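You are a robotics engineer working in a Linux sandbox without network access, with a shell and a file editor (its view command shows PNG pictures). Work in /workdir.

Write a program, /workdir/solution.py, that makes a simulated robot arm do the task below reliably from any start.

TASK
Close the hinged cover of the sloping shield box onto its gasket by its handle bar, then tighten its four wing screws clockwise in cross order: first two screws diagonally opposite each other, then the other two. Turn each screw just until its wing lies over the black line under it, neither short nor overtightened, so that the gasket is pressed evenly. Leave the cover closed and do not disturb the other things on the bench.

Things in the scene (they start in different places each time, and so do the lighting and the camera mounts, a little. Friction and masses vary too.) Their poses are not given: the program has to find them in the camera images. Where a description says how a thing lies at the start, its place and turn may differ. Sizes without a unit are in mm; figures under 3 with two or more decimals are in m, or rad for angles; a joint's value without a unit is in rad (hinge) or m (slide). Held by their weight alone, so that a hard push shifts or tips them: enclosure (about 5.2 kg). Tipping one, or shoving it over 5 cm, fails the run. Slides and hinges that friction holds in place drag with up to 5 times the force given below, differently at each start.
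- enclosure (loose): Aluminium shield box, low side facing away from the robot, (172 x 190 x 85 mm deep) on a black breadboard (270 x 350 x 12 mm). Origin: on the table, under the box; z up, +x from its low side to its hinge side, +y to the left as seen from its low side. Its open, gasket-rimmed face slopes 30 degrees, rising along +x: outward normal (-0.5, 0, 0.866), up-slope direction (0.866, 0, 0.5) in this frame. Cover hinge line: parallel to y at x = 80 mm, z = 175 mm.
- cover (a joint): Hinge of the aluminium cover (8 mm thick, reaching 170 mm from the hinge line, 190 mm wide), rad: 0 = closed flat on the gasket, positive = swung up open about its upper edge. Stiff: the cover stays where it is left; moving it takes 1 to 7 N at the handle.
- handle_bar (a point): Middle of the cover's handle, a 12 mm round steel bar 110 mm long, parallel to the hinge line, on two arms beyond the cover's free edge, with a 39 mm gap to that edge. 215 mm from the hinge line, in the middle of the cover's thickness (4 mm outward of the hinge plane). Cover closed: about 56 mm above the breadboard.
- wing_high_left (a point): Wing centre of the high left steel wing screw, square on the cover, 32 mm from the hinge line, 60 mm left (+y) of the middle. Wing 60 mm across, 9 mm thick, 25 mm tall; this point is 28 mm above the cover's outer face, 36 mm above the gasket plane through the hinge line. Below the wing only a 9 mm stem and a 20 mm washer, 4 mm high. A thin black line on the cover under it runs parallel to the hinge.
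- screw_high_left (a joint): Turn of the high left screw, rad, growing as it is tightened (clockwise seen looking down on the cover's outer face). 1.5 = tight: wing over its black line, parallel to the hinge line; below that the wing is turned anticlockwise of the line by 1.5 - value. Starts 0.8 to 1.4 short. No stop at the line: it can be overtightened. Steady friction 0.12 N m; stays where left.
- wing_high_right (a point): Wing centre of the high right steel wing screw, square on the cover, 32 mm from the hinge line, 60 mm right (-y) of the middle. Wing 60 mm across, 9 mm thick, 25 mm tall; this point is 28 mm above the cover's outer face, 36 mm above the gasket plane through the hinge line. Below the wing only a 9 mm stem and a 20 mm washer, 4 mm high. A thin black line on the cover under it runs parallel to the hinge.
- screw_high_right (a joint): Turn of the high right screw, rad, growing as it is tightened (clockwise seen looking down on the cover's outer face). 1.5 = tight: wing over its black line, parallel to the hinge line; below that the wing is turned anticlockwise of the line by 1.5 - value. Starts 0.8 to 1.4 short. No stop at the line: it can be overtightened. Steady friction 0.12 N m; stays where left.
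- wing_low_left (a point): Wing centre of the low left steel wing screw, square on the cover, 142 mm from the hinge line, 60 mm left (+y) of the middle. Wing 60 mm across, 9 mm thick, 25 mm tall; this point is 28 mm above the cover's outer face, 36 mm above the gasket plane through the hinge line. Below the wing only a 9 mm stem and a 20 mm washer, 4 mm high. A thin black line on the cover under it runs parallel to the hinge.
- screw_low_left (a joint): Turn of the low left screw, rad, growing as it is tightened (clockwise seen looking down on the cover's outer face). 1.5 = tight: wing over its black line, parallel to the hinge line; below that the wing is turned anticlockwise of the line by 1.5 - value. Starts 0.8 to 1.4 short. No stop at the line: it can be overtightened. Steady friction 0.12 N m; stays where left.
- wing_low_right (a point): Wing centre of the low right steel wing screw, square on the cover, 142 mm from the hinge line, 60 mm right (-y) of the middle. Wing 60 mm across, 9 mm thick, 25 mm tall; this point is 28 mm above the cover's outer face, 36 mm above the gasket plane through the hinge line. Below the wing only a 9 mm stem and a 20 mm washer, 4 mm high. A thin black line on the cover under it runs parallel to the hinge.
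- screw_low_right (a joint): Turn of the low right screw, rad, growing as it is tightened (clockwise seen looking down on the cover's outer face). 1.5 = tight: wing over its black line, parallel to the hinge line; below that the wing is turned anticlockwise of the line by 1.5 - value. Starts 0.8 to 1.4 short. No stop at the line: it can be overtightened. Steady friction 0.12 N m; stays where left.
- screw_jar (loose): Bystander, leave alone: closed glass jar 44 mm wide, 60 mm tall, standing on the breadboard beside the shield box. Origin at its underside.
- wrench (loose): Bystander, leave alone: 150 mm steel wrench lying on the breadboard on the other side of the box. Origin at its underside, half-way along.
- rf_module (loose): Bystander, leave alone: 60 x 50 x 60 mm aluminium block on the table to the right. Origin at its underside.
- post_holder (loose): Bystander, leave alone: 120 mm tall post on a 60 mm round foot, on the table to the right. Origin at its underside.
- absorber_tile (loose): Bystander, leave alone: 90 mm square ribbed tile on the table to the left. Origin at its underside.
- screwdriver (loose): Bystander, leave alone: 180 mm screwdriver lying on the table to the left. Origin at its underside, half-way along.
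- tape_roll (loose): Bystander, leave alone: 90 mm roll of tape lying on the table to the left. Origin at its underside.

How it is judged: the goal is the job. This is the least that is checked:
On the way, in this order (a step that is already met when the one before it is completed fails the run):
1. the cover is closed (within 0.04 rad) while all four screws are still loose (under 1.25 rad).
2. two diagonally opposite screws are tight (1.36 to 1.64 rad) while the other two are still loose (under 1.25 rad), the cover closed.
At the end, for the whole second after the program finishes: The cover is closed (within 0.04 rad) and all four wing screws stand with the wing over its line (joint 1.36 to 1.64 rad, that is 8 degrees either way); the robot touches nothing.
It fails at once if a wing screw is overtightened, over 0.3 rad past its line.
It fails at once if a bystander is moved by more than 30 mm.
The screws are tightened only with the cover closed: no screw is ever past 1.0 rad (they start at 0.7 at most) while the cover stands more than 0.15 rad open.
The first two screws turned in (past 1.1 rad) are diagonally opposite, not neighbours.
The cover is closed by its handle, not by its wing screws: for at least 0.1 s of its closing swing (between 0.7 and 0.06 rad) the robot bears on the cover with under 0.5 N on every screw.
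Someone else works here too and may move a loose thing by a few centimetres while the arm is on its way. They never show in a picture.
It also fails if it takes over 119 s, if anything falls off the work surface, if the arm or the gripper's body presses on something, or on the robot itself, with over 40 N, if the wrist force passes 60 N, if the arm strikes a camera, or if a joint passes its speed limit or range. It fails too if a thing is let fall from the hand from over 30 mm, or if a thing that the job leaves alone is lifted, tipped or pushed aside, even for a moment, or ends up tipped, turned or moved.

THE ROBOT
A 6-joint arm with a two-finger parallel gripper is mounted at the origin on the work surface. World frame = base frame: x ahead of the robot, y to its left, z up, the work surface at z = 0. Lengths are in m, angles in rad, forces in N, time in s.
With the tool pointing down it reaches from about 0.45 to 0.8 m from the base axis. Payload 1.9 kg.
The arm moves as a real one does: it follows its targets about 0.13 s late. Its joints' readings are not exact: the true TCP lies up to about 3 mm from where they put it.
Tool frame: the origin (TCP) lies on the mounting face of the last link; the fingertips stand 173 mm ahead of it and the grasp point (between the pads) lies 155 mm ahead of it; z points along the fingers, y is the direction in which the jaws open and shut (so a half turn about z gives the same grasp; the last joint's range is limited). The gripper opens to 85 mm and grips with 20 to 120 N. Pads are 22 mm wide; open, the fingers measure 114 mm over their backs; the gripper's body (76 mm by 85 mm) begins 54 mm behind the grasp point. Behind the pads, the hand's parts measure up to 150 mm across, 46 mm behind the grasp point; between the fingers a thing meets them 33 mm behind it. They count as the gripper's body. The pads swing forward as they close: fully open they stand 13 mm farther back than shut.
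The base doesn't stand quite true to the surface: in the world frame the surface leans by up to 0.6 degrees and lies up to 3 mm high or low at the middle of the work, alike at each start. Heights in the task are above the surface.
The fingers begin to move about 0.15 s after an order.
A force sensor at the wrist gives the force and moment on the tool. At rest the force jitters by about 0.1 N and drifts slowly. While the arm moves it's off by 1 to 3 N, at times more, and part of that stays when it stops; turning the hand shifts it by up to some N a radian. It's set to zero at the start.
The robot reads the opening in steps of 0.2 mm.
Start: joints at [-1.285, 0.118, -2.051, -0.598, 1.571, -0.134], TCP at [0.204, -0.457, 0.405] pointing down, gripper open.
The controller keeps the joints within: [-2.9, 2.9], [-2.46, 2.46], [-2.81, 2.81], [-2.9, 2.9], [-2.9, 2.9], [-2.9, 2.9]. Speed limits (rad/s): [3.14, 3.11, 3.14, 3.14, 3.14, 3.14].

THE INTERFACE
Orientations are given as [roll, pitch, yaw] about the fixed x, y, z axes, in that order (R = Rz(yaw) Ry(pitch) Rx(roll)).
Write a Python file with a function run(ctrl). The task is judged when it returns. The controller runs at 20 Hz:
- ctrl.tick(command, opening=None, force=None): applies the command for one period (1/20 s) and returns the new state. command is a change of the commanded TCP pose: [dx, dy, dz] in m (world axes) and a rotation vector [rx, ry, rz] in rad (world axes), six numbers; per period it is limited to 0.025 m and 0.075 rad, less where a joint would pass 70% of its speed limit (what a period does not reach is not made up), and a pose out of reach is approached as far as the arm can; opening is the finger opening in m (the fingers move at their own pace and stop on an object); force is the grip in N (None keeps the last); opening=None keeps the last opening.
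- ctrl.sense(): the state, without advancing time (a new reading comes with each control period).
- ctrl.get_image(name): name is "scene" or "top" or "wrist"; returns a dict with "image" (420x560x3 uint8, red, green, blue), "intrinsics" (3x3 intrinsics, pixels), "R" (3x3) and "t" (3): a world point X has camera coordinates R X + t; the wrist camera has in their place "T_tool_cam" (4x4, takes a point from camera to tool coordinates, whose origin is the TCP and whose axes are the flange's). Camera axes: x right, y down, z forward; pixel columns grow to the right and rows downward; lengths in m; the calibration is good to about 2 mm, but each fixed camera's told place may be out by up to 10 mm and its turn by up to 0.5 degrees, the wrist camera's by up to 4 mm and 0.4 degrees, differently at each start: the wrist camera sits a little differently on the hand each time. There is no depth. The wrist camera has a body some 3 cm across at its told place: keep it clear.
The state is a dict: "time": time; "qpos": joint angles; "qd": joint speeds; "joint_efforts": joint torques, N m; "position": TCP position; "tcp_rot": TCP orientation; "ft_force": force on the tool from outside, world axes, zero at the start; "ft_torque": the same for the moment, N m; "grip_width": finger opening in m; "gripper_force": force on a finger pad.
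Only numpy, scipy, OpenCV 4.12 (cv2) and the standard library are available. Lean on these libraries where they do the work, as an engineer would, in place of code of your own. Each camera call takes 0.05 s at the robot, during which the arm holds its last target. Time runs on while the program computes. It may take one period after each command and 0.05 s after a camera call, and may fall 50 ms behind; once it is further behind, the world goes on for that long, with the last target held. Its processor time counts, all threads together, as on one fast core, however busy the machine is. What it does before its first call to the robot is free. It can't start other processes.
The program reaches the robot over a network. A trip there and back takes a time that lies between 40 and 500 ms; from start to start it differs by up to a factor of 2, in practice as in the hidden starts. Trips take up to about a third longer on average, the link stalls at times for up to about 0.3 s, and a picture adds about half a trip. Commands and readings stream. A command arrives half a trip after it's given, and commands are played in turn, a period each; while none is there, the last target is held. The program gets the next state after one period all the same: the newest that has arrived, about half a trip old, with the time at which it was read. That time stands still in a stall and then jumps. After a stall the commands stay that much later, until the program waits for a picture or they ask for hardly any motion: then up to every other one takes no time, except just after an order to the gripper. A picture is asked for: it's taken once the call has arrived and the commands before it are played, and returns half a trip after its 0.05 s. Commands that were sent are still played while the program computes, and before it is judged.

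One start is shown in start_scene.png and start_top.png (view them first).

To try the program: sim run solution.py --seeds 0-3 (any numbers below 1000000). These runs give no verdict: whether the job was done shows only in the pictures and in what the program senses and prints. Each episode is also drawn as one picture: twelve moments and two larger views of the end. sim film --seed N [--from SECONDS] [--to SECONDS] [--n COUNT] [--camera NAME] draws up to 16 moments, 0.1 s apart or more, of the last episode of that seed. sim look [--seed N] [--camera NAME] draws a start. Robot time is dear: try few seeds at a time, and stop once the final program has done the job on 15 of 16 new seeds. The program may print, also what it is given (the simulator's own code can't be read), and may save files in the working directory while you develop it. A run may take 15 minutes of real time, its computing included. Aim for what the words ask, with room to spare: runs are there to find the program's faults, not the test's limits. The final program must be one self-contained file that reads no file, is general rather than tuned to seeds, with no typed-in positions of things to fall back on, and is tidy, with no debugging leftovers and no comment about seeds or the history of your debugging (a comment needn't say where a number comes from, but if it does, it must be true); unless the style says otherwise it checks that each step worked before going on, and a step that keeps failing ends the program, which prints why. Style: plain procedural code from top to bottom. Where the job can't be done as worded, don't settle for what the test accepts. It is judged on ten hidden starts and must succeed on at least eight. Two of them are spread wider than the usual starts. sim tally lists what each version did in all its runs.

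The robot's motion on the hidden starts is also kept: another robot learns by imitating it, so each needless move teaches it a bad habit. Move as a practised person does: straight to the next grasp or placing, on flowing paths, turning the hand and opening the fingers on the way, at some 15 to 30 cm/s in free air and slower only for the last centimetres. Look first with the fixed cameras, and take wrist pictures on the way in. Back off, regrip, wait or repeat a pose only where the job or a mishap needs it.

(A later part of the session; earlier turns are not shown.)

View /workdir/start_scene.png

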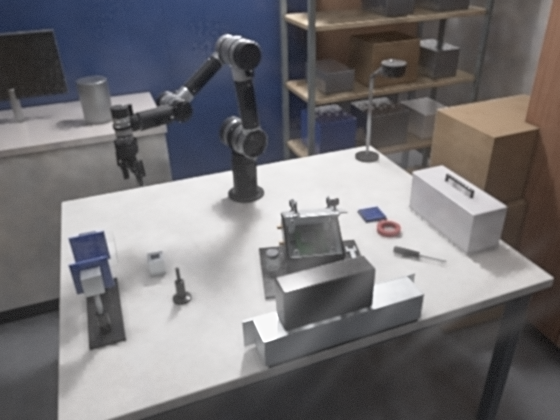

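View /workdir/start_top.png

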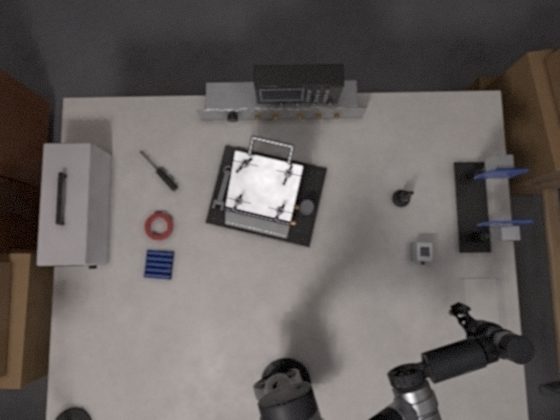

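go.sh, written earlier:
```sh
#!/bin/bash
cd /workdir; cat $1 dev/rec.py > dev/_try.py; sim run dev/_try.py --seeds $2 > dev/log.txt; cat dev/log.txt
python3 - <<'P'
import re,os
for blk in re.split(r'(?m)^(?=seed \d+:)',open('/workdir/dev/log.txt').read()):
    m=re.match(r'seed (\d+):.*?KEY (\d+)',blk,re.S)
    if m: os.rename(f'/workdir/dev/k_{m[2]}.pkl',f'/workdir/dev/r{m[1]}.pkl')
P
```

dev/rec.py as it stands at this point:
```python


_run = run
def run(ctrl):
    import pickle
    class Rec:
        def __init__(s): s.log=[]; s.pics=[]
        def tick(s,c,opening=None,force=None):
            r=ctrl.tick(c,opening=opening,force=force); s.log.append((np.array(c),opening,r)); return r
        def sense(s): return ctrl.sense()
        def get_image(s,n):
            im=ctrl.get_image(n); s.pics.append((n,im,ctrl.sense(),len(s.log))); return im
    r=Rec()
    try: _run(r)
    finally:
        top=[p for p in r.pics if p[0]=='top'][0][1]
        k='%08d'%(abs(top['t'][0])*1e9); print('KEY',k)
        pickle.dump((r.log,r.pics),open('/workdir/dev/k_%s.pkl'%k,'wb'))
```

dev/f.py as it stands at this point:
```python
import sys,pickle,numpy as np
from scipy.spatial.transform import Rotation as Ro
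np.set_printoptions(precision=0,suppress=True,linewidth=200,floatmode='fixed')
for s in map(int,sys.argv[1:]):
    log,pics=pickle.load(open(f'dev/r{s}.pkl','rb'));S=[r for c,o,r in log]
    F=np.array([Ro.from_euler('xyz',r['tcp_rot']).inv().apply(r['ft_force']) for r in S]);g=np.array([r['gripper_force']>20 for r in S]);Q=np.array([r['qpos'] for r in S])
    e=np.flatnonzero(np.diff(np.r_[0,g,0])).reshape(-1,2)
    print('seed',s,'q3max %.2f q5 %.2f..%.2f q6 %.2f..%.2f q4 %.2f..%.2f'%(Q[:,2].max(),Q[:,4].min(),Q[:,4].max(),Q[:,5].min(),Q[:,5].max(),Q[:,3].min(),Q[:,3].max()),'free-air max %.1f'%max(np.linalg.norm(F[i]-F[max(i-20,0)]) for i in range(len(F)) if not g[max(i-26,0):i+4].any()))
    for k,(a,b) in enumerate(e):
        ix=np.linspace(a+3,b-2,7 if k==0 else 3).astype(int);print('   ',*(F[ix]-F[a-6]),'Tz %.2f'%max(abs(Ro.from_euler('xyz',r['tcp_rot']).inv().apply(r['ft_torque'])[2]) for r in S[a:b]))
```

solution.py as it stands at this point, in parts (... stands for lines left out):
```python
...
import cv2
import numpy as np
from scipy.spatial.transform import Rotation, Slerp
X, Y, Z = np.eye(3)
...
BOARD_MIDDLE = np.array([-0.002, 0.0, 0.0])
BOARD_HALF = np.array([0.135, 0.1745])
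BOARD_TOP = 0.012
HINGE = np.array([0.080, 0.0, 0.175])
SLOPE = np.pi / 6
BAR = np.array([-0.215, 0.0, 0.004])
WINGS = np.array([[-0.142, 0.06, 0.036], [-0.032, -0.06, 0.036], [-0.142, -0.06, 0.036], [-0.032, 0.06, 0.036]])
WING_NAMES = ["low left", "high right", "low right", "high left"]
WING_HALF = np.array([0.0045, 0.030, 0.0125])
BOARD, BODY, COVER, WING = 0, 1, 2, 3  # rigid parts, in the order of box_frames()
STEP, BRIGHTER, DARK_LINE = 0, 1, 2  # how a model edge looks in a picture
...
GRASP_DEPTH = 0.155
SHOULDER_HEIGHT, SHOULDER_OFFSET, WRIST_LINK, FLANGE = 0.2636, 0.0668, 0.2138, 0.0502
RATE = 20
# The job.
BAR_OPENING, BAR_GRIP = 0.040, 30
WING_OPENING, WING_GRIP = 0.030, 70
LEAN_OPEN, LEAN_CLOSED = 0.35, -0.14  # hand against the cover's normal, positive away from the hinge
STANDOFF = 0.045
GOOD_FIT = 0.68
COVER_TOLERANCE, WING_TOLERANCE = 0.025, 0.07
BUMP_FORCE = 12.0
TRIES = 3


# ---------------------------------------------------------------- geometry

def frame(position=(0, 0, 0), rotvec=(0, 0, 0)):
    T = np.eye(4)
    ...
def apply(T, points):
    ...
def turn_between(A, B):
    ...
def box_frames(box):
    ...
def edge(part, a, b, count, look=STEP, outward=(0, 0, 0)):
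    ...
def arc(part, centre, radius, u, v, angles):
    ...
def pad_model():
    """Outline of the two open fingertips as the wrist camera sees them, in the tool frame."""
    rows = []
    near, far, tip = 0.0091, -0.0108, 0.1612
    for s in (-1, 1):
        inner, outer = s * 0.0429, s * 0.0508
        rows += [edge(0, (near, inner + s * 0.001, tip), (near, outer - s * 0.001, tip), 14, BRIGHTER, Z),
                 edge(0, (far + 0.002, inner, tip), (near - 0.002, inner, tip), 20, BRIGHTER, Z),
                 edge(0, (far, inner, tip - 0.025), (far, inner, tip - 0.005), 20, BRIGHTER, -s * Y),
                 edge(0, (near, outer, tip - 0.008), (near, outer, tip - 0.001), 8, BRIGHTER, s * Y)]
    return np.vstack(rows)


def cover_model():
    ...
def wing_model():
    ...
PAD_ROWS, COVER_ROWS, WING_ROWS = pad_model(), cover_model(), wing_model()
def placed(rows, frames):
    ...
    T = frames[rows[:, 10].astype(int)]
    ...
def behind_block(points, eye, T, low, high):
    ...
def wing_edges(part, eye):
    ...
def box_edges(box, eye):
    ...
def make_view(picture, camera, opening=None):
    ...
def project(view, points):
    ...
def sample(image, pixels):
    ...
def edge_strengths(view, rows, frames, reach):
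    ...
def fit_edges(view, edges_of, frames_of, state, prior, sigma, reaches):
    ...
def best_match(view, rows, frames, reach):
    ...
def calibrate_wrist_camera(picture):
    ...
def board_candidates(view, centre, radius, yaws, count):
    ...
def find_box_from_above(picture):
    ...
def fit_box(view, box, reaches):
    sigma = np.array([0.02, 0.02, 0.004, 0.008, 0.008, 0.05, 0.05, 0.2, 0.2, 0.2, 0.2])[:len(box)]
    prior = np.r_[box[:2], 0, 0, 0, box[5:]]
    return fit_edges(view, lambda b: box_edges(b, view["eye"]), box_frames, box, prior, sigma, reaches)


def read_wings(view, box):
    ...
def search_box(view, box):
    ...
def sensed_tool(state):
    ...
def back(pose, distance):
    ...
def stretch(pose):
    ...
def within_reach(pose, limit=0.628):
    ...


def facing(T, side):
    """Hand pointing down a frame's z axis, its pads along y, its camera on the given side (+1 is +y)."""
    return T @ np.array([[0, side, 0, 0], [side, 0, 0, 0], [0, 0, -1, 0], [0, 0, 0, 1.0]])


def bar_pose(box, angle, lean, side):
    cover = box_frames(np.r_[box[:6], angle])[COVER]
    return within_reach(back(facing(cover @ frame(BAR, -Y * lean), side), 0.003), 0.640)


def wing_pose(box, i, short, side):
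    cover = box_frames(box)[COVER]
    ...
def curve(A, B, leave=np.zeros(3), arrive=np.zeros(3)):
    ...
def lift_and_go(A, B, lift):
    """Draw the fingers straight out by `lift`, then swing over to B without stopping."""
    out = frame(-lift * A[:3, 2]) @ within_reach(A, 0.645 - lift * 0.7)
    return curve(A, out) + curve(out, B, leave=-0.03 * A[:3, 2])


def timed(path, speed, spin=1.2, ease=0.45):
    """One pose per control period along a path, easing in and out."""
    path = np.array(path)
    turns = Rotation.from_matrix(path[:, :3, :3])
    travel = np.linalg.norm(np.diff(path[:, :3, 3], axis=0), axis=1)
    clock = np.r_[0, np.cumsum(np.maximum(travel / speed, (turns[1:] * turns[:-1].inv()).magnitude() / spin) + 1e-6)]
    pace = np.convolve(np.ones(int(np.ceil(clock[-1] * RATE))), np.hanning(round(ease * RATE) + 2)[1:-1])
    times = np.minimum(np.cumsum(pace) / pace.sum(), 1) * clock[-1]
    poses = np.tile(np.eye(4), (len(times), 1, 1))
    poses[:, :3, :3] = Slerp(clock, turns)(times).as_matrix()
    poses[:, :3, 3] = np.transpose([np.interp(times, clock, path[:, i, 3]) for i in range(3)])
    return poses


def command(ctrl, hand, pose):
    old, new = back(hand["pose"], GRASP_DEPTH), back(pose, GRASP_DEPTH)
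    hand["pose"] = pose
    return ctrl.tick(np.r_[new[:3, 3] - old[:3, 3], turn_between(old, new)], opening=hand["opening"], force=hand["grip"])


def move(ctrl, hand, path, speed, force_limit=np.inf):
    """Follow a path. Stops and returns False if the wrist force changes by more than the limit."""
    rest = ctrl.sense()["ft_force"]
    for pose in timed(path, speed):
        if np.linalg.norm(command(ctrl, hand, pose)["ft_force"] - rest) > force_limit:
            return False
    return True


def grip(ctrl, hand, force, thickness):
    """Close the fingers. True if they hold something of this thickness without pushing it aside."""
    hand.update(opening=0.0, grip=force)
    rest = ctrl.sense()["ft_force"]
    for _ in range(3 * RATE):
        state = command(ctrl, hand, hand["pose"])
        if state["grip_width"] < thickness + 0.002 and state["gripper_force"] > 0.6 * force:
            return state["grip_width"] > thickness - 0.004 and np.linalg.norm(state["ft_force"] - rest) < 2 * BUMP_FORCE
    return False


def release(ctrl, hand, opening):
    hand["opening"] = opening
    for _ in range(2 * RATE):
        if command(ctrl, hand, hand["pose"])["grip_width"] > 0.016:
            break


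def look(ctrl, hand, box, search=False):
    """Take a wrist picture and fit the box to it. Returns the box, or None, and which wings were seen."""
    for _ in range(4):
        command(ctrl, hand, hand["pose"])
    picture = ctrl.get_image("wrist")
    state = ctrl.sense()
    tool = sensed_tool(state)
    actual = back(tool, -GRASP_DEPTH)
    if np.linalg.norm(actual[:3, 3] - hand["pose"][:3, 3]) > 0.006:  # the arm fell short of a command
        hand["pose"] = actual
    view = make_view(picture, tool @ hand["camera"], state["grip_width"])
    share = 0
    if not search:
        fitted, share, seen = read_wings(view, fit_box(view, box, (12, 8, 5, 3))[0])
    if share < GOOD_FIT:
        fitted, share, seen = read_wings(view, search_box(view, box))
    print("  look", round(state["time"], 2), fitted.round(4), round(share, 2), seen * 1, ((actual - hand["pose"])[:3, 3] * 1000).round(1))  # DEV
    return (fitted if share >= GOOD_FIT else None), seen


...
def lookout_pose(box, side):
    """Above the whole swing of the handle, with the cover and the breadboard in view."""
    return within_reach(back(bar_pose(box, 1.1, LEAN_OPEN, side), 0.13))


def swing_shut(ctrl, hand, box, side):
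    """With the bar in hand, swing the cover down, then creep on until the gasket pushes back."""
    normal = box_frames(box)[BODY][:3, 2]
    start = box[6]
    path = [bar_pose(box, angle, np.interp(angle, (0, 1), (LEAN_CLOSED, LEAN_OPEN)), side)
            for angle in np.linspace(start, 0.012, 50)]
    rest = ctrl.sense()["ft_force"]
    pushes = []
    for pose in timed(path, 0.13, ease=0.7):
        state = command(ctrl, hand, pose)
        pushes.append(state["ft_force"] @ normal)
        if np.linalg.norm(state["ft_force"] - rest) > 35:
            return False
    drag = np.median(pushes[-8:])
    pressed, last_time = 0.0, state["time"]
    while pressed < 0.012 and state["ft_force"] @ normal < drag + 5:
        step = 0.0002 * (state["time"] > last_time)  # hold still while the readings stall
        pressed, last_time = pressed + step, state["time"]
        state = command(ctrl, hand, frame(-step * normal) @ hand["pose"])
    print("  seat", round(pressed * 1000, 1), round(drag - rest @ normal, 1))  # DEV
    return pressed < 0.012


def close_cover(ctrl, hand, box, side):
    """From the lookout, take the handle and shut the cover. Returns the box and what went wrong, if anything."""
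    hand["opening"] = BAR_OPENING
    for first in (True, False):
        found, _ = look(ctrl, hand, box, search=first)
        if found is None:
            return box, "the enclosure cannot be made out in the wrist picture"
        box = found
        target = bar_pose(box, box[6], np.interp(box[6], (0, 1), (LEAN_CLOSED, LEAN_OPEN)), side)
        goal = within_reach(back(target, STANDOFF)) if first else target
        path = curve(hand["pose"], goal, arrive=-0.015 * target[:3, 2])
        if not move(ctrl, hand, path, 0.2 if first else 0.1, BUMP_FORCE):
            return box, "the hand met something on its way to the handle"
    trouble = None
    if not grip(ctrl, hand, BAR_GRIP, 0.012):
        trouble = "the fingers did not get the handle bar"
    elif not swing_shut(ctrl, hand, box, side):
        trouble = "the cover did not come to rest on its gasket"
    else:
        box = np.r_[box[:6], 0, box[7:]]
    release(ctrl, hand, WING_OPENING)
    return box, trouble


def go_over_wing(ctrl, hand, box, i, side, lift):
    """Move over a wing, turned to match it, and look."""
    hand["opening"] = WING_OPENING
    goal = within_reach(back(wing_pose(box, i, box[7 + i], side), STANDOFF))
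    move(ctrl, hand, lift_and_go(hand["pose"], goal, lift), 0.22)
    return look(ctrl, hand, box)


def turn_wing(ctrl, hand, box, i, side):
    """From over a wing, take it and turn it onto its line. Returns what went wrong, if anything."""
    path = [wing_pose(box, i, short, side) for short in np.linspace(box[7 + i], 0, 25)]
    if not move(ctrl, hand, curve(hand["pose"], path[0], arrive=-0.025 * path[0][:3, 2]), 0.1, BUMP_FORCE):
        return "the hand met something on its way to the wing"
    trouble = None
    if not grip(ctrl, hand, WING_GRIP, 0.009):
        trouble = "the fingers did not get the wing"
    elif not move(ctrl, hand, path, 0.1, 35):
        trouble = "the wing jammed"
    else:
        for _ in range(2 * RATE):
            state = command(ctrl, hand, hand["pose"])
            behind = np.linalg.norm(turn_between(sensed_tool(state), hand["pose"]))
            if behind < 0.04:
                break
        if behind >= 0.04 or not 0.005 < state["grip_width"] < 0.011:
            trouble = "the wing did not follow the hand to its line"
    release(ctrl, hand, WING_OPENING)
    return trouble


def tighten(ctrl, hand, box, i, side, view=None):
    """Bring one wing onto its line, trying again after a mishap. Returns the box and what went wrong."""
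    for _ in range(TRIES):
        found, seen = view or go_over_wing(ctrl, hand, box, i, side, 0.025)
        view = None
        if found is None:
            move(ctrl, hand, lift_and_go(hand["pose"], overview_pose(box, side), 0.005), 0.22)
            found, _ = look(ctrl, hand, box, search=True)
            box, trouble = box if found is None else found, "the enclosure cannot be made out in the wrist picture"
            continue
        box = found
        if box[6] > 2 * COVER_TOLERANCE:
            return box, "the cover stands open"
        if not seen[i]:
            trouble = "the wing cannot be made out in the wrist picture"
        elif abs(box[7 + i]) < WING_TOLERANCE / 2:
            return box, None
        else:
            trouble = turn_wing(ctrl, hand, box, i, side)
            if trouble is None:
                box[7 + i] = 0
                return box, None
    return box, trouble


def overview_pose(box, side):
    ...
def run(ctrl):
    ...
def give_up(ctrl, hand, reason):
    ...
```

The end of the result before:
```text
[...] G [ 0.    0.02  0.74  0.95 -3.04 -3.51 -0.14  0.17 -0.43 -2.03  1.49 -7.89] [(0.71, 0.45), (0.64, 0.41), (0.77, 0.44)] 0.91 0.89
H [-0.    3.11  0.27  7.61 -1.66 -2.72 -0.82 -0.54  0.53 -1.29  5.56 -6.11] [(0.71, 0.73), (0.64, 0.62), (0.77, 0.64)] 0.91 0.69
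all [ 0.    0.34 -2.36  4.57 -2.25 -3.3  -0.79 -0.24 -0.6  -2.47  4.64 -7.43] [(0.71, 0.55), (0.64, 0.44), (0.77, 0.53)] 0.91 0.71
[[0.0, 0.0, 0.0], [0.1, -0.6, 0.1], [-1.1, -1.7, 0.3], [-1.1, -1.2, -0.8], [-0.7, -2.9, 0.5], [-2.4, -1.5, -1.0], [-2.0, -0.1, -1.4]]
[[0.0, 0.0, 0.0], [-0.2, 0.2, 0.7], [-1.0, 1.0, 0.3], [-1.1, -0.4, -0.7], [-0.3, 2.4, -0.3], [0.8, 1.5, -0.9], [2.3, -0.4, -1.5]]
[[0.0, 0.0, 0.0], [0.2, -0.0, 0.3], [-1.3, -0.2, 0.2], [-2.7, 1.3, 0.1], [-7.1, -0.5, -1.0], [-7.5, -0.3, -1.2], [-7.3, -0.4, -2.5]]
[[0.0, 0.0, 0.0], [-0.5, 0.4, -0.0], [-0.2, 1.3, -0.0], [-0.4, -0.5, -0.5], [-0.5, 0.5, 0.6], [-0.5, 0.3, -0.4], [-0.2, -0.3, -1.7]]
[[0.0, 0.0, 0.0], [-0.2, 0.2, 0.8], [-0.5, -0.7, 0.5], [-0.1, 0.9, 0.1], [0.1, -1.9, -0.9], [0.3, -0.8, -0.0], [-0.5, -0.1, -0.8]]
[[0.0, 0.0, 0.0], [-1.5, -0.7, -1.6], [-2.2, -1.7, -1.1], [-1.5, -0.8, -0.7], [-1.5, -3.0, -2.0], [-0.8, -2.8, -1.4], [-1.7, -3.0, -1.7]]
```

```bash
cd /workdir; python3 - <<'E'
s=open('solution.py').read()
def rep(a,b):
    global s
    assert s.count(a)==1,a
    s=s.replace(a,b)
rep("near, far, tip = 0.0091, -0.0108, 0.1612","near, far, tip = 0.0094, -0.0105, 0.1612")
rep('''    sigma = np.array([0.02, 0.02, 0.004, 0.008, 0.008, 0.05, 0.05, 0.2, 0.2, 0.2, 0.2])[:len(box)]
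    prior = np.r_[box[:2], 0, 0, 0, box[5:]]
''','''    """Refine the box, or only its first seven numbers. It stands about level, and a shut cover stays shut."""
    angle, doubt = (box[6], 0.05) if box[6] > COVER_TOLERANCE else (0, 0.01)
    prior = np.r_[box[:2], 0, 0, 0, box[5], angle, box[7:]]
    sigma = np.array([0.02, 0.02, 0.004, 0.008, 0.008, 0.05, doubt, 0.2, 0.2, 0.2, 0.2])[:len(box)]
''')
rep("out = frame(-lift * A[:3, 2]) @ within_reach(A, 0.645 - lift * 0.7)","out = within_reach(back(A, lift), 0.634)")
rep("BUMP_FORCE = 12.0\n","BUMP_FORCE, JAM_FORCE = 12.0, 40.0\nGIVE = 1e-4  # m/s that the hand yields for each N of side force\n")
a=s.index('def move(');b=s.index('def release(')
s=s[:a]+'''def move(ctrl, hand, path, speed, force_limit=np.inf):
    """Follow a path. Stops and returns False if the wrist force changes by more than the limit."""
    rest = ctrl.sense()["ft_force"]
    for pose in timed(path, speed):
        if np.linalg.norm(command(ctrl, hand, pose)["ft_force"] - rest) > force_limit:
            return False
    return True


def load(hand, state):
    """Force on the hand from the thing it holds."""
    return state["ft_force"] - hand["rest"]


def guide(ctrl, hand, pose):
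    """Command a pose with something in hand, yielding sideways so as not to drag the box along."""
    across = pose[:3, :2]
    push = load(hand, ctrl.sense()) @ across
    hand["yielded"] = hand["yielded"] + across @ (push - np.clip(push, -3, 3)) * GIVE / RATE
    return command(ctrl, hand, frame(hand["yielded"]) @ pose)


def grip(ctrl, hand, force, thickness):
    """Close the fingers. True if they hold something of this thickness without pushing it aside."""
    hand.update(opening=0.0, grip=force, rest=ctrl.sense()["ft_force"], yielded=np.zeros(3))
    for _ in range(3 * RATE):
        state = command(ctrl, hand, hand["pose"])
        if state["grip_width"] < thickness + 0.002 and state["gripper_force"] > 0.6 * force:
            return state["grip_width"] > thickness - 0.004 and np.linalg.norm(load(hand, state)) < JAM_FORCE
    return False


'''+s[b:]
rep('''    if np.linalg.norm(actual[:3, 3] - hand["pose"][:3, 3]) > 0.006:  # the arm fell short of a command
        hand["pose"] = actual
''','''    miss = np.linalg.norm(actual[:3, 3] - hand["pose"][:3, 3]) + 0.15 * np.linalg.norm(turn_between(actual, hand["pose"]))
    if miss > 0.005:  # the arm fell short of a command
        hand["pose"] = actual
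''')
rep('''((actual - hand["pose"])[:3, 3] * 1000).round(1))''','''round(miss * 1000, 1))''')
rep('''def bar_pose(box, angle, lean, side):
''','''def bar_pose(box, angle, side):
    lean = np.interp(angle, (0, 1), (LEAN_CLOSED, LEAN_OPEN))
''')
rep("bar_pose(box, 1.1, LEAN_OPEN, side)","bar_pose(box, 1.1, side)")
rep("bar_pose(box, box[6], np.interp(box[6], (0, 1), (LEAN_CLOSED, LEAN_OPEN)), side)","bar_pose(box, box[6], side)")
a=s.index('    normal = box_frames(box)[BODY]');b=s.index('def close_cover')
s=s[:a]+'''    normal = box_frames(box)[BODY][:3, 2]
    path = [bar_pose(box, angle, side) for angle in np.linspace(box[6], 0.006, 50)]
    pushes = []
    for pose in timed(path, 0.11, ease=0.9):
        state = guide(ctrl, hand, pose)
        pushes.append(load(hand, state) @ normal)
        if np.linalg.norm(load(hand, state)) > JAM_FORCE:
            return False
    drag = np.median(pushes[-10:])
    pressed, last_time = 0.0, state["time"]
    while pressed < 0.014 and load(hand, state) @ normal < drag + 5:
        pressed += 0.00018 * (state["time"] > last_time)  # hold still while the readings stall
        last_time = state["time"]
        state = guide(ctrl, hand, frame(-pressed * normal) @ path[-1])
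    print("  seat", round(pressed * 1000, 1), round(drag, 1))  # DEV
    return pressed < 0.014


'''+s[b:]
a=s.index('def turn_wing');b=s.index('def tighten')
s=s[:a]+'''def turn_to_line(ctrl, hand, path):
    """With a wing in hand, turn it. True once the hand has arrived with the wing still flat between the pads."""
    for pose in [*timed(path, 0.1, spin=0.9), *[path[-1]] * 2 * RATE]:
        state = guide(ctrl, hand, pose)
        if np.linalg.norm(load(hand, state)) > JAM_FORCE:
            return False
        if pose is path[-1] and np.linalg.norm(turn_between(sensed_tool(state), pose)) < 0.05:
            return 0.005 < state["grip_width"] < 0.0095
    return False


def turn_wing(ctrl, hand, box, i, side):
    """From over a wing, take it and turn it onto its line. Returns what went wrong, if anything."""
    path = [wing_pose(box, i, short, side) for short in np.linspace(box[7 + i], 0, 25)]
    if not move(ctrl, hand, curve(hand["pose"], path[0], arrive=-0.025 * path[0][:3, 2]), 0.1, BUMP_FORCE):
        return "the hand met something on its way to the wing"
    trouble = None
    if not grip(ctrl, hand, WING_GRIP, 0.009):
        trouble = "the fingers did not get the wing"
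    elif not turn_to_line(ctrl, hand, path):
        trouble = "the wing did not follow the hand to its line"
    release(ctrl, hand, WING_OPENING)
    return trouble


'''+s[b:]
open('solution.py','w').write(s)
s=open('dev/rec.py').read()
s=s.replace("    try: _run(r)\n","    try: _run(r); r.get_image('top')\n");open('dev/rec.py','w').write(s)
E
cat > dev/plan.py <<'E'
import sys,pickle;sys.path.insert(0,'.')
from solution import *
np.set_printoptions(precision=3,suppress=True,linewidth=190)
def IK(P):
    w=back(P,GRASP_DEPTH+FLANGE)[:3,3];q1=np.arctan2(w[1],w[0])-np.arcsin(SHOULDER_OFFSET/np.hypot(*w[:2]))
    ac=np.array([-np.sin(q1),np.cos(q1),0]);ra=np.array([np.cos(q1),np.sin(q1),0]);l=np.cross(P[:3,2],ac);l/=np.linalg.norm(l)
    j=w-WRIST_LINK*l-SHOULDER_HEIGHT*Z;r,h=j@ra,j[2];d=np.hypot(r,h);a,b=.3571,.2901
    e=np.arccos(np.clip((d*d-a*a-b*b)/(2*a*b),-1,1));q2=np.arctan2(r,h)-np.arctan2(b*np.sin(e),a+b*np.cos(e));q4=np.arctan2(l@ra,l[2])-q2-e
    q5=np.arccos(-P[:3,2]@ac);q6=np.arctan2(P[:3,1]@l,P[:3,0]@l)
    return np.array([q1,q2,-e,q4,q5,q6]),d
S=back(frame((.204,-.457,.405),Rotation.from_euler('xyz',[np.pi,0,-1.151]).as_rotvec()),-GRASP_DEPTH)
def handpts(o):
    p=[(x,s*y,z) for s in(-1,1) for x in(-.011,0,.011) for y,z in((o/2,.018),(o/2+.008,.018),(o/2+.0145,.008),(o/2+.0145,-.005),(o/2,0),(o/2+.016,-.02))]
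    p+=[(x,s*y,z) for s in(-1,1) for x in(-.019,0,.019) for y,z in((o/2+.02,-.03),(o/2+.04,-.046),(o/2,-.035),(.03,-.046))]
    p+=[(x,y,-.054) for x in(-.038,0,.038) for y in(-.043,0,.043)]
    return np.array(p)
def clear(path,box,o,skip=None):
    F=box_frames(box);P=np.vstack([apply(T,handpts(o)) for T in path]);m=1
    for i in range(4):
        if i!=skip: m=min(m,np.linalg.norm(np.maximum(abs(apply(np.linalg.inv(F[3+i]),P))-WING_HALF,0),axis=1).min())
    c=apply(np.linalg.inv(F[2]),P);return min(m,np.linalg.norm(np.maximum(abs(c-(-.085,0,.004))-(.085,.095,.004),0),axis=1).min())
def plan(box):
    side=1 if np.arctan2(box[1],box[0])-(box[5]-np.pi)<.7 else -1;order=[2,3,0,1] if side==1 else [0,1,2,3];segs=[];box=box.copy()
    def add(n,p,o,sp,skip=None,c=None,**k): segs.append((n,timed(p,sp,**k),clear(p,box,o,skip) if c is None else c));return p[-1]
    g=lookout_pose(box,side);sp=g[:3,3]-S[:3,3];P=add('transit',curve(S,g,sp/4+.06*Z,-sp/4+.04*Z),.04,.3)
    t=bar_pose(box,box[6],side);P=add('app',curve(P,within_reach(back(t,STANDOFF)),arrive=-.015*t[:3,2]),.04,.2);P=add('app2',curve(P,t,arrive=-.015*t[:3,2]),.04,.1)
    p=[bar_pose(box,a,side) for a in np.linspace(box[6],0,50)];box[6]=0;P=add('swing',p,.012,.11,c=clear(p[-1:],box,.03),ease=.9);lift=.04;lean=0
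    for i in order:
        P=add('over',lift_and_go(P,within_reach(back(wing_pose(box,i,box[7+i],side),STANDOFF)),lift),.03,.22);lift=.025
        p=[wing_pose(box,i,a,side) for a in np.linspace(box[7+i],0,25)];add('down',curve(P,p[0],arrive=-.025*p[0][:3,2]),.03,.1);P=add('turn',p,.009,.1,i,spin=.9);box[7+i]=0
        lean=max(lean,np.arccos(min(1,-p[0][:3,2]@box_frames(box)[2][:3,2])))
    add('out',lift_and_go(P,overview_pose(box,side),.025),.03,.22)
    R={}
    for n,p,c in segs:
        Q,d=map(np.array,zip(*map(IK,p)));r=np.array([d.max(),abs(np.diff(Q,axis=0)).max()*20/3.14,abs(Q[:,5]).max(),abs(Q[:,2]).max(),-c,np.abs(np.diff([back(T,.155)[:3,3] for T in p],axis=0)).max(),lean,max(back(T,.155)[0,3] for T in p)]);R[n]=np.maximum(R.get(n,-9),r)
    return R
print(IK(S))
rng=np.random.default_rng(0)
for name,lo,hi in(('usual',[.53,-.15,-80,.85],[.62,.23,0,1.35]),('wide',[.50,-.22,-100,.7],[.65,.30,20,1.5])):
    W={};A={}
    for k in range(150):
        x,y,a,th=lo+(np.subtract(hi,lo))*rng.beta(.6,.6,4);b=np.r_[x,y,.003,0,0,np.radians(a+180),th,rng.uniform(.8,1.4,4)]
        for n,r in plan(b).items():
            if r[1]>W.get(n,r*0)[1]:A[n]=b[[0,1,5,6]]
            W[n]=np.maximum(W.get(n,-9),r)
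    print(name,'stretch speed q6 q3 -clear step lean xmax')
    for n in W: print('  ',n,W[n],A[n])
d=pickle.load(open('dev/s1.pkl','rb'));print()
cv2.imwrite('dev/o.png',np.hstack([cv2.resize(d['top']['image'][40:180,180:380,::-1],None,fx=4,fy=4),cv2.resize(d['scene']['image'][235:375,230:430,::-1],None,fx=4,fy=4)]))
E
python3 dev/plan.py
```

View /workdir/dev/o.png

```text
(array([-1.285,  0.118, -2.049, -0.597,  1.571,  0.134]), np.float64(0.3410863045585862))
usual stretch speed q6 q3 -clear step lean xmax
   transit [ 0.567  0.517  2.123  2.106 -0.057  0.014  0.018  0.653] [ 0.556 -0.125  2.231  0.879]
   app [ 0.573  0.705  2.146  1.961 -0.04   0.011  0.018  0.72 ] [0.61  0.018 3.047 1.35 ]
   app2 [ 0.573  0.108  2.145  1.985 -0.01   0.004  0.018  0.723] [0.545 0.109 1.747 1.333]
   swing [ 0.618  0.279  2.127  2.021 -0.006  0.007  0.018  0.788] [0.61  0.018 3.047 1.35 ]
   over [ 0.64   0.526  2.49   2.206 -0.006  0.01   0.018  0.802] [0.61  0.018 3.047 1.35 ]
   down [ 0.645  0.351  2.49   2.206 -0.01   0.005  0.018  0.779] [0.62  0.157 2.951 1.161]
   turn [ 0.64   0.287  2.476  2.206 -0.013  0.     0.018  0.768] [ 0.595 -0.128  2.732  1.211]
   out [ 0.628  0.525  2.105  2.174 -0.01   0.009  0.018  0.748] [ 0.544 -0.142  2.973  1.345]
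wide stretch speed q6 q3 -clear step lean xmax
   transit [ 0.616  0.528  2.12   2.144 -0.046  0.014  0.164  0.68 ] [ 0.503 -0.1    2.275  0.746]
   app [ 0.616  0.82   2.12   2.261 -0.038  0.017  0.164  0.778] [0.622 0.11  3.47  1.483]
   app2 [ 0.614  0.174  2.115  2.269 -0.01   0.005  0.164  0.778] [0.636 0.266 1.482 1.353]
   swing [ 0.64   0.316  2.092  2.338 -0.005  0.008  0.164  0.813] [0.646 0.204 3.479 1.333]
   over [ 0.64   0.531  2.63   2.509 -0.005  0.011  0.164  0.815] [0.616 0.279 2.924 1.476]
   down [ 0.645  0.37   2.63   2.509 -0.009  0.005  0.164  0.799] [ 0.646 -0.058  2.902  0.846]
   turn [ 0.64   0.287  2.619  2.509 -0.011  0.     0.164  0.794] [0.505 0.219 1.421 1.127]
   out [ 0.643  0.634  2.102  2.371 -0.01   0.01   0.164  0.76 ] [ 0.648 -0.214  2.62   0.972]
```

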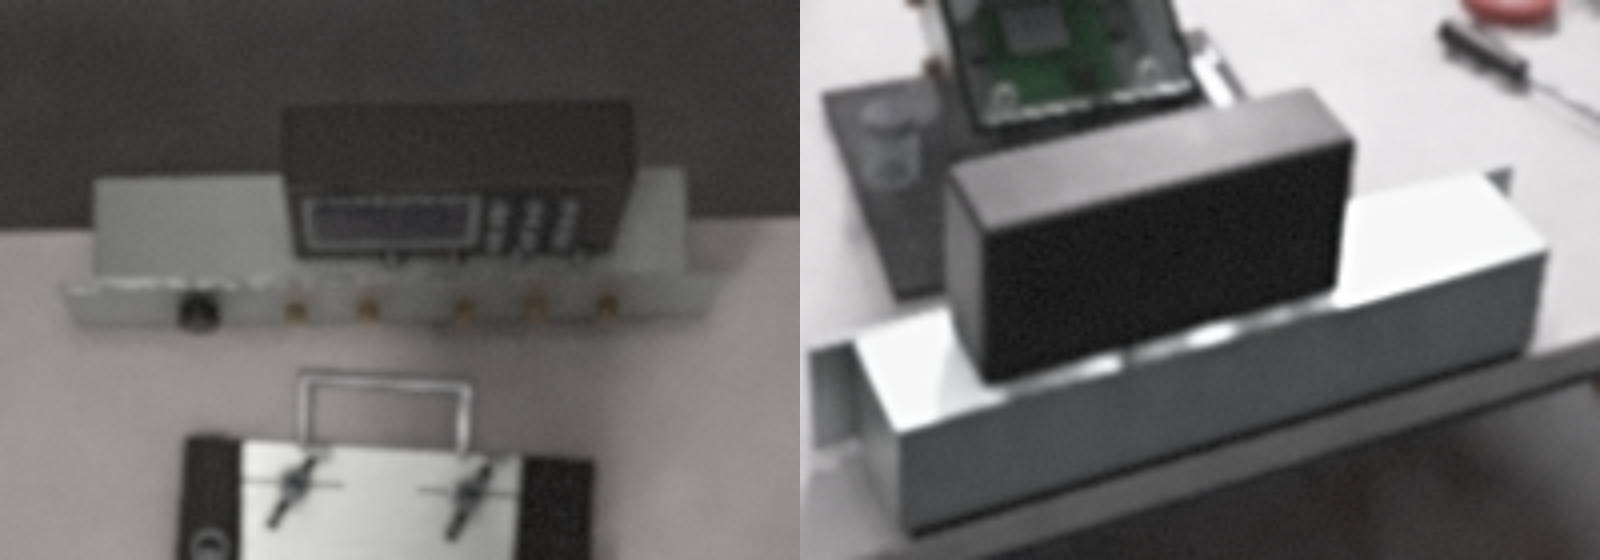

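```bash
cd /workdir; python3 - <<'E'
s=open('solution.py').read()
def rep(a,b):
    global s
    assert s.count(a)==1,a
    s=s.replace(a,b)
rep('''    clock = np.r_[0, np.cumsum(np.maximum(travel / speed, (turns[1:] * turns[:-1].inv()).magnitude() / spin) + 1e-6)]
''','''    turn = (turns[:-1].inv() * turns[1:]).as_rotvec() * (2, 2, 1)  # leaning works the joints harder than spinning
    clock = np.r_[0, np.cumsum(np.maximum(travel / speed, np.linalg.norm(turn, axis=1) / spin) + 1e-6)]
''')
rep("spin=1.2","spin=1.3")
open('solution.py','w').write(s)
import pickle,numpy as np,cv2
d=pickle.load(open('dev/s1.pkl','rb'));P=[d[n]['intrinsics']@np.c_[d[n]['R'],d[n]['t']] for n in('top','scene')]
for a,b in(((253,86.5),(358,257)),((336.5,86),(267,276)),((203.5,111),(400,279))):
    x=cv2.triangulatePoints(*P,np.array(a,float),np.array(b,float)).ravel();print(x[:3]/x[3])
E
python3 dev/plan.py | grep -E "app |out|over|usual|wide"
cat > dev/creep.py <<'E'
import sys,pickle;sys.path.insert(0,'.')
from solution import *
for s in map(int,sys.argv[1:]):
    log,pics=pickle.load(open(f'dev/r{s}.pkl','rb'));R=[];b=find_box_from_above(pics[0][1])
    if pics[-1][0]!='top': continue
    for im in(pics[0][1],pics[-1][1]):
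        v=make_view(im,np.linalg.inv(frame(im["t"],Rotation.from_matrix(im["R"]).as_rotvec())));b=find_box_from_above(im);b=b if not R or np.linalg.norm(b[:2]-R[0][:2])<.08 else R[0].copy();b[6]=1.1*(not R)
        def e(b): r=box_edges(b,v['eye']);return r[r[:,10]==0]
        R.append(fit_edges(v,e,box_frames,b,b,np.r_[.02,.02,1e-5,1e-5,1e-5,.1,[1e-5]*5],(4,3,2,2))[0])
    d=R[1]-R[0];print('seed',s,'board moved %.1f %.1f mm %.2f deg'%(d[0]*1e3,d[1]*1e3,np.degrees(d[5])))
E
dev/go.sh solution.py 9-12 | grep -v drawn;python3 dev/f.py 9 10 11 12; python3 dev/creep.py 9 10 11 12
```

```text
[0.87597061 0.08559872 0.21714252]
[ 0.8693398  -0.16558001  0.21833925]
[0.85509483 0.25175426 0.08336368]
usual stretch speed q6 q3 -clear step lean xmax
   app [ 0.573  0.547  2.146  1.961 -0.04   0.01   0.018  0.72 ] [0.53  0.08  3.13  1.312]
   over [ 0.64   0.518  2.49   2.206 -0.006  0.01   0.018  0.802] [ 0.619 -0.068  3.024  0.996]
   out [ 0.628  0.525  2.105  2.174 -0.01   0.009  0.018  0.748] [ 0.544 -0.142  2.973  1.345]
wide stretch speed q6 q3 -clear step lean xmax
   app [ 0.616  0.545  2.12   2.261 -0.038  0.01   0.164  0.778] [0.503 0.226 3.411 1.308]
   over [ 0.64   0.532  2.63   2.509 -0.005  0.011  0.164  0.815] [0.646 0.204 3.479 1.333]
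   out [ 0.643  0.632  2.102  2.371 -0.01   0.01   0.164  0.76 ] [ 0.648 -0.214  2.62   0.972]
seed 9: ran (38.28 s, 0.37 s of it while the program computed)
  peaks (forces smoothed over 0.04 s; joint_speed as a share of its limit): {'wrist_N': 30.62, 'joint_speed': 0.41}
  printed:
      top [ 0.609 -0.009  2.688]
      look 4.0 [ 0.5988 -0.0082  0.0032 -0.0055 -0.0045  2.6661  1.2101  0.8593  0.8987  1.3628  0.8671] 0.84 [1 1 1 1] 2.0
      look 5.42 [ 0.5988 -0.0078  0.0035 -0.0036 -0.0058  2.6665  1.2119  0.8547  0.8928  1.3628  0.8591] 0.87 [1 1 0 0] 1.5
      seat 4.1 2.4
      look 14.08 [ 0.5951 -0.0068 -0.0002 -0.0032  0.0064  2.6697  0.0049  0.8458  0.8928  1.3851  0.8591] 0.89 [1 0 1 0] 3.1
      look 20.15 [ 0.597  -0.011   0.0012 -0.0074  0.0038  2.6692 -0.0006  0.8499  0.864   0.0079  0.851 ] 0.82 [1 0 1 1] 0.9
      look 25.59 [ 0.5978 -0.0106  0.0006 -0.0098  0.0041  2.6666  0.0041  0.85    0.864   0.0079  0.    ] 0.76 [1 0 0 0] 2.1
      look 31.23 [ 0.5961 -0.0086  0.002  -0.0059  0.0071  2.6686  0.0014  0.      0.8878  0.01    0.005 ] 0.8 [0 1 1 1] 1.1
      look 36.45 [ 0.5982 -0.011   0.0023 -0.0122 -0.006   2.6662 -0.0092  0.0084  0.0071  0.0061  0.0104] 0.83 [1 1 1 1] 1.7
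    Done: cover at -0.009 rad, wings [0.008 0.007 0.006 0.01 ] rad short of their lines.
    KEY 24305362
seed 10: ran (42.64 s, 0.51 s of it while the program computed)
  peaks (forces smoothed over 0.04 s; joint_speed as a share of its limit): {'wrist_N': 34.24, 'joint_speed': 0.43}
  printed:
      top [ 0.539 -0.136  2.129]
      look 3.91 [ 0.5447 -0.1306  0.004  -0.0075 -0.0016  2.1186  1.1198  0.9132  1.0012  1.1541  1.3354] 0.91 [1 1 1 1] 1.5
      look 5.54 [ 0.544  -0.1302  0.0039 -0.0054 -0.0015  2.1185  1.1199  0.9253  1.002   1.1542  1.3456] 0.88 [0 1 1 1] 1.6
      seat 8.8 4.2
      look 15.46 [ 0.5406 -0.1343  0.0041 -0.012   0.0052  2.1191 -0.0072  0.8993  0.9823  1.145   1.3234] 0.87 [1 0 1 1] 1.4
      look 21.32 [ 0.5404 -0.1305 -0.002  -0.0059 -0.0036  2.1114 -0.0013  0.      0.9856  1.145   1.433 ] 0.84 [0 1 0 0] 1.1
      look 27.63 [ 0.5395 -0.1322  0.0029 -0.003   0.0087  2.1155  0.0009  0.0186  0.0105  1.1502  1.298 ] 0.83 [0 1 1 1] 2.7
      look 34.41 [ 0.5388 -0.133   0.002  -0.003   0.0093  2.1123  0.0012  0.0186  0.0101  0.      1.3189] 0.79 [0 1 0 1] 1.2
      look 40.64 [ 0.5415 -0.1341  0.0031 -0.0139 -0.0029  2.1071 -0.0102  0.0169  0.0113  0.0095  0.0157] 0.85 [1 1 1 1] 1.3
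    Done: cover at -0.010 rad, wings [0.017 0.011 0.009 0.016] rad short of their lines.
    KEY 15004129
seed 11: ran (41.18 s, 0.38 s of it while the program computed)
  peaks (forces smoothed over 0.04 s; joint_speed as a share of its limit): {'wrist_N': 29.95, 'joint_speed': 0.46}
  printed:
      top [ 0.558 -0.03   1.78 ]
      look 4.16 [ 0.5745 -0.0296  0.0022 -0.0145  0.0003  1.7563  0.96    1.3474  1.3672  0.8396  0.8439] 0.84 [1 1 1 1] 1.3
      look 6.02 [ 0.574  -0.0299  0.0033 -0.0164  0.0004  1.7568  0.9591  1.3327  1.3655  0.8387  0.8642] 0.89 [0 1 1 1] 1.3
      seat 1.3 2.0
      look 13.8 [ 0.5721 -0.0283  0.0033 -0.0117  0.0022  1.7553 -0.0016  1.3194  1.3799  0.8282  0.8469] 0.85 [1 1 1 1] 0.6
      look 20.58 [ 0.5712 -0.0241  0.0021  0.0006  0.0018  1.7563  0.0001  0.      1.3547  0.8282  0.8429] 0.79 [0 1 0 1] 1.5
      look 27.28 [ 0.5713 -0.0285  0.0033 -0.0133  0.0014  1.7529 -0.0069  0.      0.0169  0.8248  0.8438] 0.75 [0 1 1 1] 1.6
      look 33.31 [ 0.5716 -0.0257  0.0019 -0.0027  0.003   1.7564  0.0046  0.      0.0141  0.0017  0.84  ] 0.78 [0 1 1 1] 1.0
      look 39.11 [ 0.5727 -0.0315  0.0034 -0.0224  0.0012  1.7514 -0.0123  0.014   0.0158  0.008   0.0233] 0.83 [1 1 1 1] 0.9
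    Done: cover at -0.012 rad, wings [0.014 0.016 0.008 0.023] rad short of their lines.
    KEY 27516180
seed 12: ran (40.28 s, 0.52 s of it while the program computed)
  peaks (forces smoothed over 0.04 s; joint_speed as a share of its limit): {'wrist_N': 36.27, 'joint_speed': 0.45}
  printed:
      top [0.586 0.128 2.548]
      look 4.25 [ 0.5871  0.1275  0.0036 -0.0009 -0.0041  2.5229  1.0462  1.3429  0.9976  0.8661  1.2665] 0.9 [1 1 1 1] 2.2
      look 5.85 [ 0.5861  0.1264  0.0035 -0.002  -0.0015  2.5229  1.0491  1.3609  1.0069  0.8776  1.287 ] 0.89 [0 1 1 1] 1.1
      seat 7.7 3.4
      look 15.16 [ 0.5841  0.1217  0.0022 -0.0119  0.0024  2.5224 -0.0029  1.3298  1.0031  0.8624  1.262 ] 0.83 [1 1 1 1] 1.9
      look 21.2 [ 0.583   0.1236 -0.001  -0.0044 -0.0028  2.5198  0.0006  0.      0.9974  0.8624  1.3536] 0.77 [0 1 0 0] 1.0
      look 26.75 [ 0.5833  0.1221  0.0032 -0.0106  0.0017  2.5183 -0.0096  0.      0.0185  0.8566  1.2534] 0.77 [0 1 1 1] 2.3
      look 32.58 [ 0.5824  0.1209  0.001  -0.0089  0.0072  2.5177  0.0002  0.      0.0198  0.      1.2645] 0.82 [0 1 0 1] 2.7
      look 38.34 [ 0.5842  0.1212  0.0025 -0.0095 -0.003   2.5144 -0.0123  0.0183  0.0154  0.0084  0.0089] 0.8 [1 1 1 1] 2.8
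    Done: cover at -0.012 rad, wings [0.018 0.015 0.008 0.009] rad short of their lines.
    KEY 02889281
4 run
seed 9 q3max -0.50 q5 1.45..1.76 q6 -0.13..1.92 q4 -0.83..0.58 free-air max 3.9
    [ 0. -1. -1.] [-0. -1. -4.] [ 1.  1. -4.] [ 3.  5. -2.] [ 6. 11. -4.] [ 5.  8. -4.] [  7.  21. -20.] Tz 0.06
    [ 1.  3. -2.] [ 4. 10. -3.] [ 9. -3. -4.] Tz 0.38
    [ 3. -1. -2.] [ 4. 15. -3.] [ 6.  5. -5.] Tz 0.32
    [4. 1. 0.] [ 3. 11. -2.] [ 5.  4. -4.] Tz 0.28
    [ 0. -1. -1.] [ 1.  5. -2.] [ 4.  5. -1.] Tz 0.29
seed 10 q3max -1.00 q5 1.42..1.89 q6 -2.44..-0.11 q4 -0.70..0.40 free-air max 4.3
    [1. 2. 2.] [ 1.  4. -6.] [ 2.  7. -5.] [ 0.  6. -4.] [-5. -1. -5.] [-3. -4. -5.] [-11. -21. -26.] Tz 0.06
    [-3. -2. -2.] [-4. -9. -3.] [-2.  1. -2.] Tz 0.40
    [-2. -3. -3.] [ -5. -12. -10.] [-5. -6. -8.] Tz 0.30
    [-2.  1. -1.] [-2. -4. -3.] [-1. -4. -4.] Tz 0.28
    [-3. -1. -2.] [ 1. -7. -5.] [-0. -5. -5.] Tz 0.59
seed 11 q3max -1.33 q5 1.36..2.05 q6 -2.08..-0.09 q4 -0.61..0.05 free-air max 3.5
    [ 2. -3. -0.] [ 2. -3. -2.] [ 3. -4. -3.] [ 2. -7. -3.] [-2. -9. -4.] [ -4. -12.  -4.] [ -9. -14. -13.] Tz 0.05
    [ 1. -3. -5.] [ 2.  6. -1.] [ 1.  6. -6.] Tz 0.16
    [ 1. -7. -9.] [ 1. 11.  2.] [ 3.  9. -4.] Tz 0.49
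    [ -2. -11. -12.] [ -7. -19. -18.] [ -2.  -7. -13.] Tz 0.20
    [ -1. -10. -12.] [-4.  1. -7.] [ 4.  8. -0.] Tz 0.37
seed 12 q3max -0.74 q5 1.43..1.90 q6 -2.51..-0.09 q4 -0.60..0.44 free-air max 3.6
    [-0. -1. -2.] [ 3.  3. -5.] [ 2.  3. -5.] [ 0.  5. -3.] [-1.  4. -4.] [-1. -4. -5.] [-12. -23. -25.] Tz 0.05
    [ 0. -3. -1.] [ 0.  2. -2.] [4. 6. 0.] Tz 0.49
    [-2. -8. -4.] [-7. -5. -5.] [-7. -2. -6.] Tz 0.52
    [-1.  4. -1.] [-3. -4. -2.] [-2. -2. -3.] Tz 0.32
    [-3.  2.  0.] [-2. -2. -3.] [-2. -3. -5.] Tz 0.53
seed 9 board moved 1.5 0.5 mm 0.22 deg
seed 10 board moved -1.3 0.1 mm -0.52 deg
seed 11 board moved 0.8 1.2 mm -0.25 deg
seed 12 board moved -1.2 -0.4 mm -0.57 deg
```

```bash
cd /workdir; cat > dev/st.py <<'E'
import sys,pickle,time;sys.path.insert(0,'.')
from solution import *
np.set_printoptions(precision=1,suppress=True,linewidth=190)
rng=np.random.default_rng(0);bad=n=0
def lk(v,box,search):
    q=0
    if not search: b,q,seen=read_wings(v,fit_box(v,box,(12,8,5,3))[0])
    if q<GOOD_FIT: b,q,seen=read_wings(v,search_box(v,box))
    return b,q,seen
key=lambda b:apply(box_frames(b)[COVER],np.r_[WINGS,[BAR]])
for s in map(int,sys.argv[1:]):
    log,pics=pickle.load(open(f'dev/r{s}.pkl','rb'));cam=calibrate_wrist_camera(pics[1][1]);box=find_box_from_above(pics[0][1]);row=[]
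    for k,(nm,im,st,i) in enumerate(pics[2:9]):
        v=make_view(im,sensed_tool(st)@cam,st['grip_width'])
        if k==2: box[6]=0
        prev=box;box,q,seen=lk(v,box,k==0)
        if k==2:
            j=max(j for j in range(i) if log[j][2]['gripper_force']>20);G=back(sensed_tool(log[j][2]),-.155)[:3,3];j0=min(j for j in range(i) if log[j][2]['gripper_force']>20)
            print(s,'grasp pt rel bar at start',(apply(np.linalg.inv(box_frames(b1)[COVER]),back(sensed_tool(log[j0][2]),-.155)[:3,3])-BAR)*1e3,'at seat',(apply(np.linalg.inv(box_frames(box)[COVER]),G)-BAR)*1e3)
        b1=box;r=''
        for t in range(8):
            g=prev.copy();a=rng.uniform(0,7);g[:2]+=rng.uniform(.01,.05)*np.array([np.cos(a),np.sin(a)]);g[5]+=rng.uniform(-.15,.15)
            b,q,_=lk(v,g,k==0);e=abs(key(b)-key(box)).max()
            r+='-' if q<GOOD_FIT else '.' if e<.003 else 'X(%.2f,%.0f)'%(q,e*1e3)
        im2=dict(im);im2['image']=np.clip(cv2.GaussianBlur(im['image'],(0,0),.7)*.5+rng.normal(0,2,im['image'].shape),0,255).astype(np.uint8)
        b,q,_=lk(make_view(im2,sensed_tool(st)@cam,st['grip_width']),prev,k==0);row.append(r+' %.2f/%.0f'%(q,abs(key(b)-key(box)).max()*1e3))
    print('   ',' | '.join(row))
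E
export OMP_NUM_THREADS=1; for a in "0 1 2" "6 7 8" "9 10" "11 12"; do python3 dev/st.py $a > "dev/st_$a.txt" & done; wait; cat dev/st_*.txt
```

```text
0 grasp pt rel bar at start [155.8  -1.9 205.2] at seat [ 0.7 -4.3  1.4]
    ........ 0.86/0 | ........ 0.85/0 | ........ 0.85/0 | -.-.-.X(0.85,5). 0.92/0 | .......- 0.80/0 | ........ 0.83/0 | --..---. 0.82/0
1 grasp pt rel bar at start [110.9   1.9 186. ] at seat [0.5 2.7 6.8]
    ........ 0.77/0 | ........ 0.80/0 | ........ 0.83/0 | -....-.. 0.83/0 | ........ 0.79/0 | ........ 0.79/0 | ..-..-.. 0.79/0
2 grasp pt rel bar at start [137.2  -1.9 198.2] at seat [ 1.3 -4.6  7.8]
    ........ 0.83/0 | ........ 0.85/0 | ........ 0.80/0 | X(0.78,8)X(0.78,8).X(0.79,9)..-. 0.76/0 | -....... 0.80/0 | ........ 0.82/0 | ------.- 0.84/0
11 grasp pt rel bar at start [ 97.1  -0.4 177.3] at seat [ 0.7 -1.8  5.7]
    ........ 0.80/0 | ......-- 0.85/0 | ........ 0.80/0 | -....... 0.76/0 | -------- 0.74/0 | ........ 0.78/0 | -------- 0.79/0
12 grasp pt rel bar at start [113.6  -0.3 187.5] at seat [ 0.7 -3.4  1. ]
    ........ 0.86/0 | ........ 0.86/0 | ........ 0.79/0 | X(0.84,4)X(0.81,3)X(0.81,3)X(0.84,4)X(0.82,4)X(0.83,4)-X(0.80,3) 0.80/1 | ..-.--.- 0.73/0 | .-...... 0.78/0 | -.-...-. 0.76/0
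6 grasp pt rel bar at start [172.   -0.1 208.2] at seat [0.3 1.1 6.1]
    ........ 0.85/0 | ........ 0.86/0 | ......-. 0.84/0 | ------.- 0.89/0 | ........ 0.88/0 | ........ 0.83/0 | .-..-... 0.88/0
7 grasp pt rel bar at start [109.4   0.  185.1] at seat [ 1.2 -2.4  3.8]
    ........ 0.84/0 | .-....-. 0.87/0 | ........ 0.77/0 | ---..-.- 0.80/0 | ........ 0.78/0 | ........ 0.76/0 | ........ 0.79/0
8 grasp pt rel bar at start [161.3   0.1 206. ] at seat [ 0.9 -2.7  5.8]
    ........ 0.82/0 | ........ 0.88/0 | ........ 0.85/0 | ......-. 0.77/1 | -.------ 0.82/0 | .--.---- 0.74/0 | .-.....- 0.79/0
9 grasp pt rel bar at start [145.9   0.2 201.2] at seat [0.7 1.3 6.8]
    ........ 0.78/0 | ........ 0.84/0 | .....-.- 0.86/0 | ----.-.- 0.78/0 | ....---. 0.72/1 | ---.---. 0.77/0 | -....... 0.75/0
10 grasp pt rel bar at start [127.2  -0.2 194.5] at seat [ 0.1 -3.5  0. ]
    ........ 0.88/0 | ........ 0.84/0 | ........ 0.84/0 | .X(0.68,47)-.X(0.81,18)-.X(0.84,9) 0.81/0 | .-..-... 0.77/0 | .......X(0.70,4) 0.76/0 | ..--.--- 0.82/0
```

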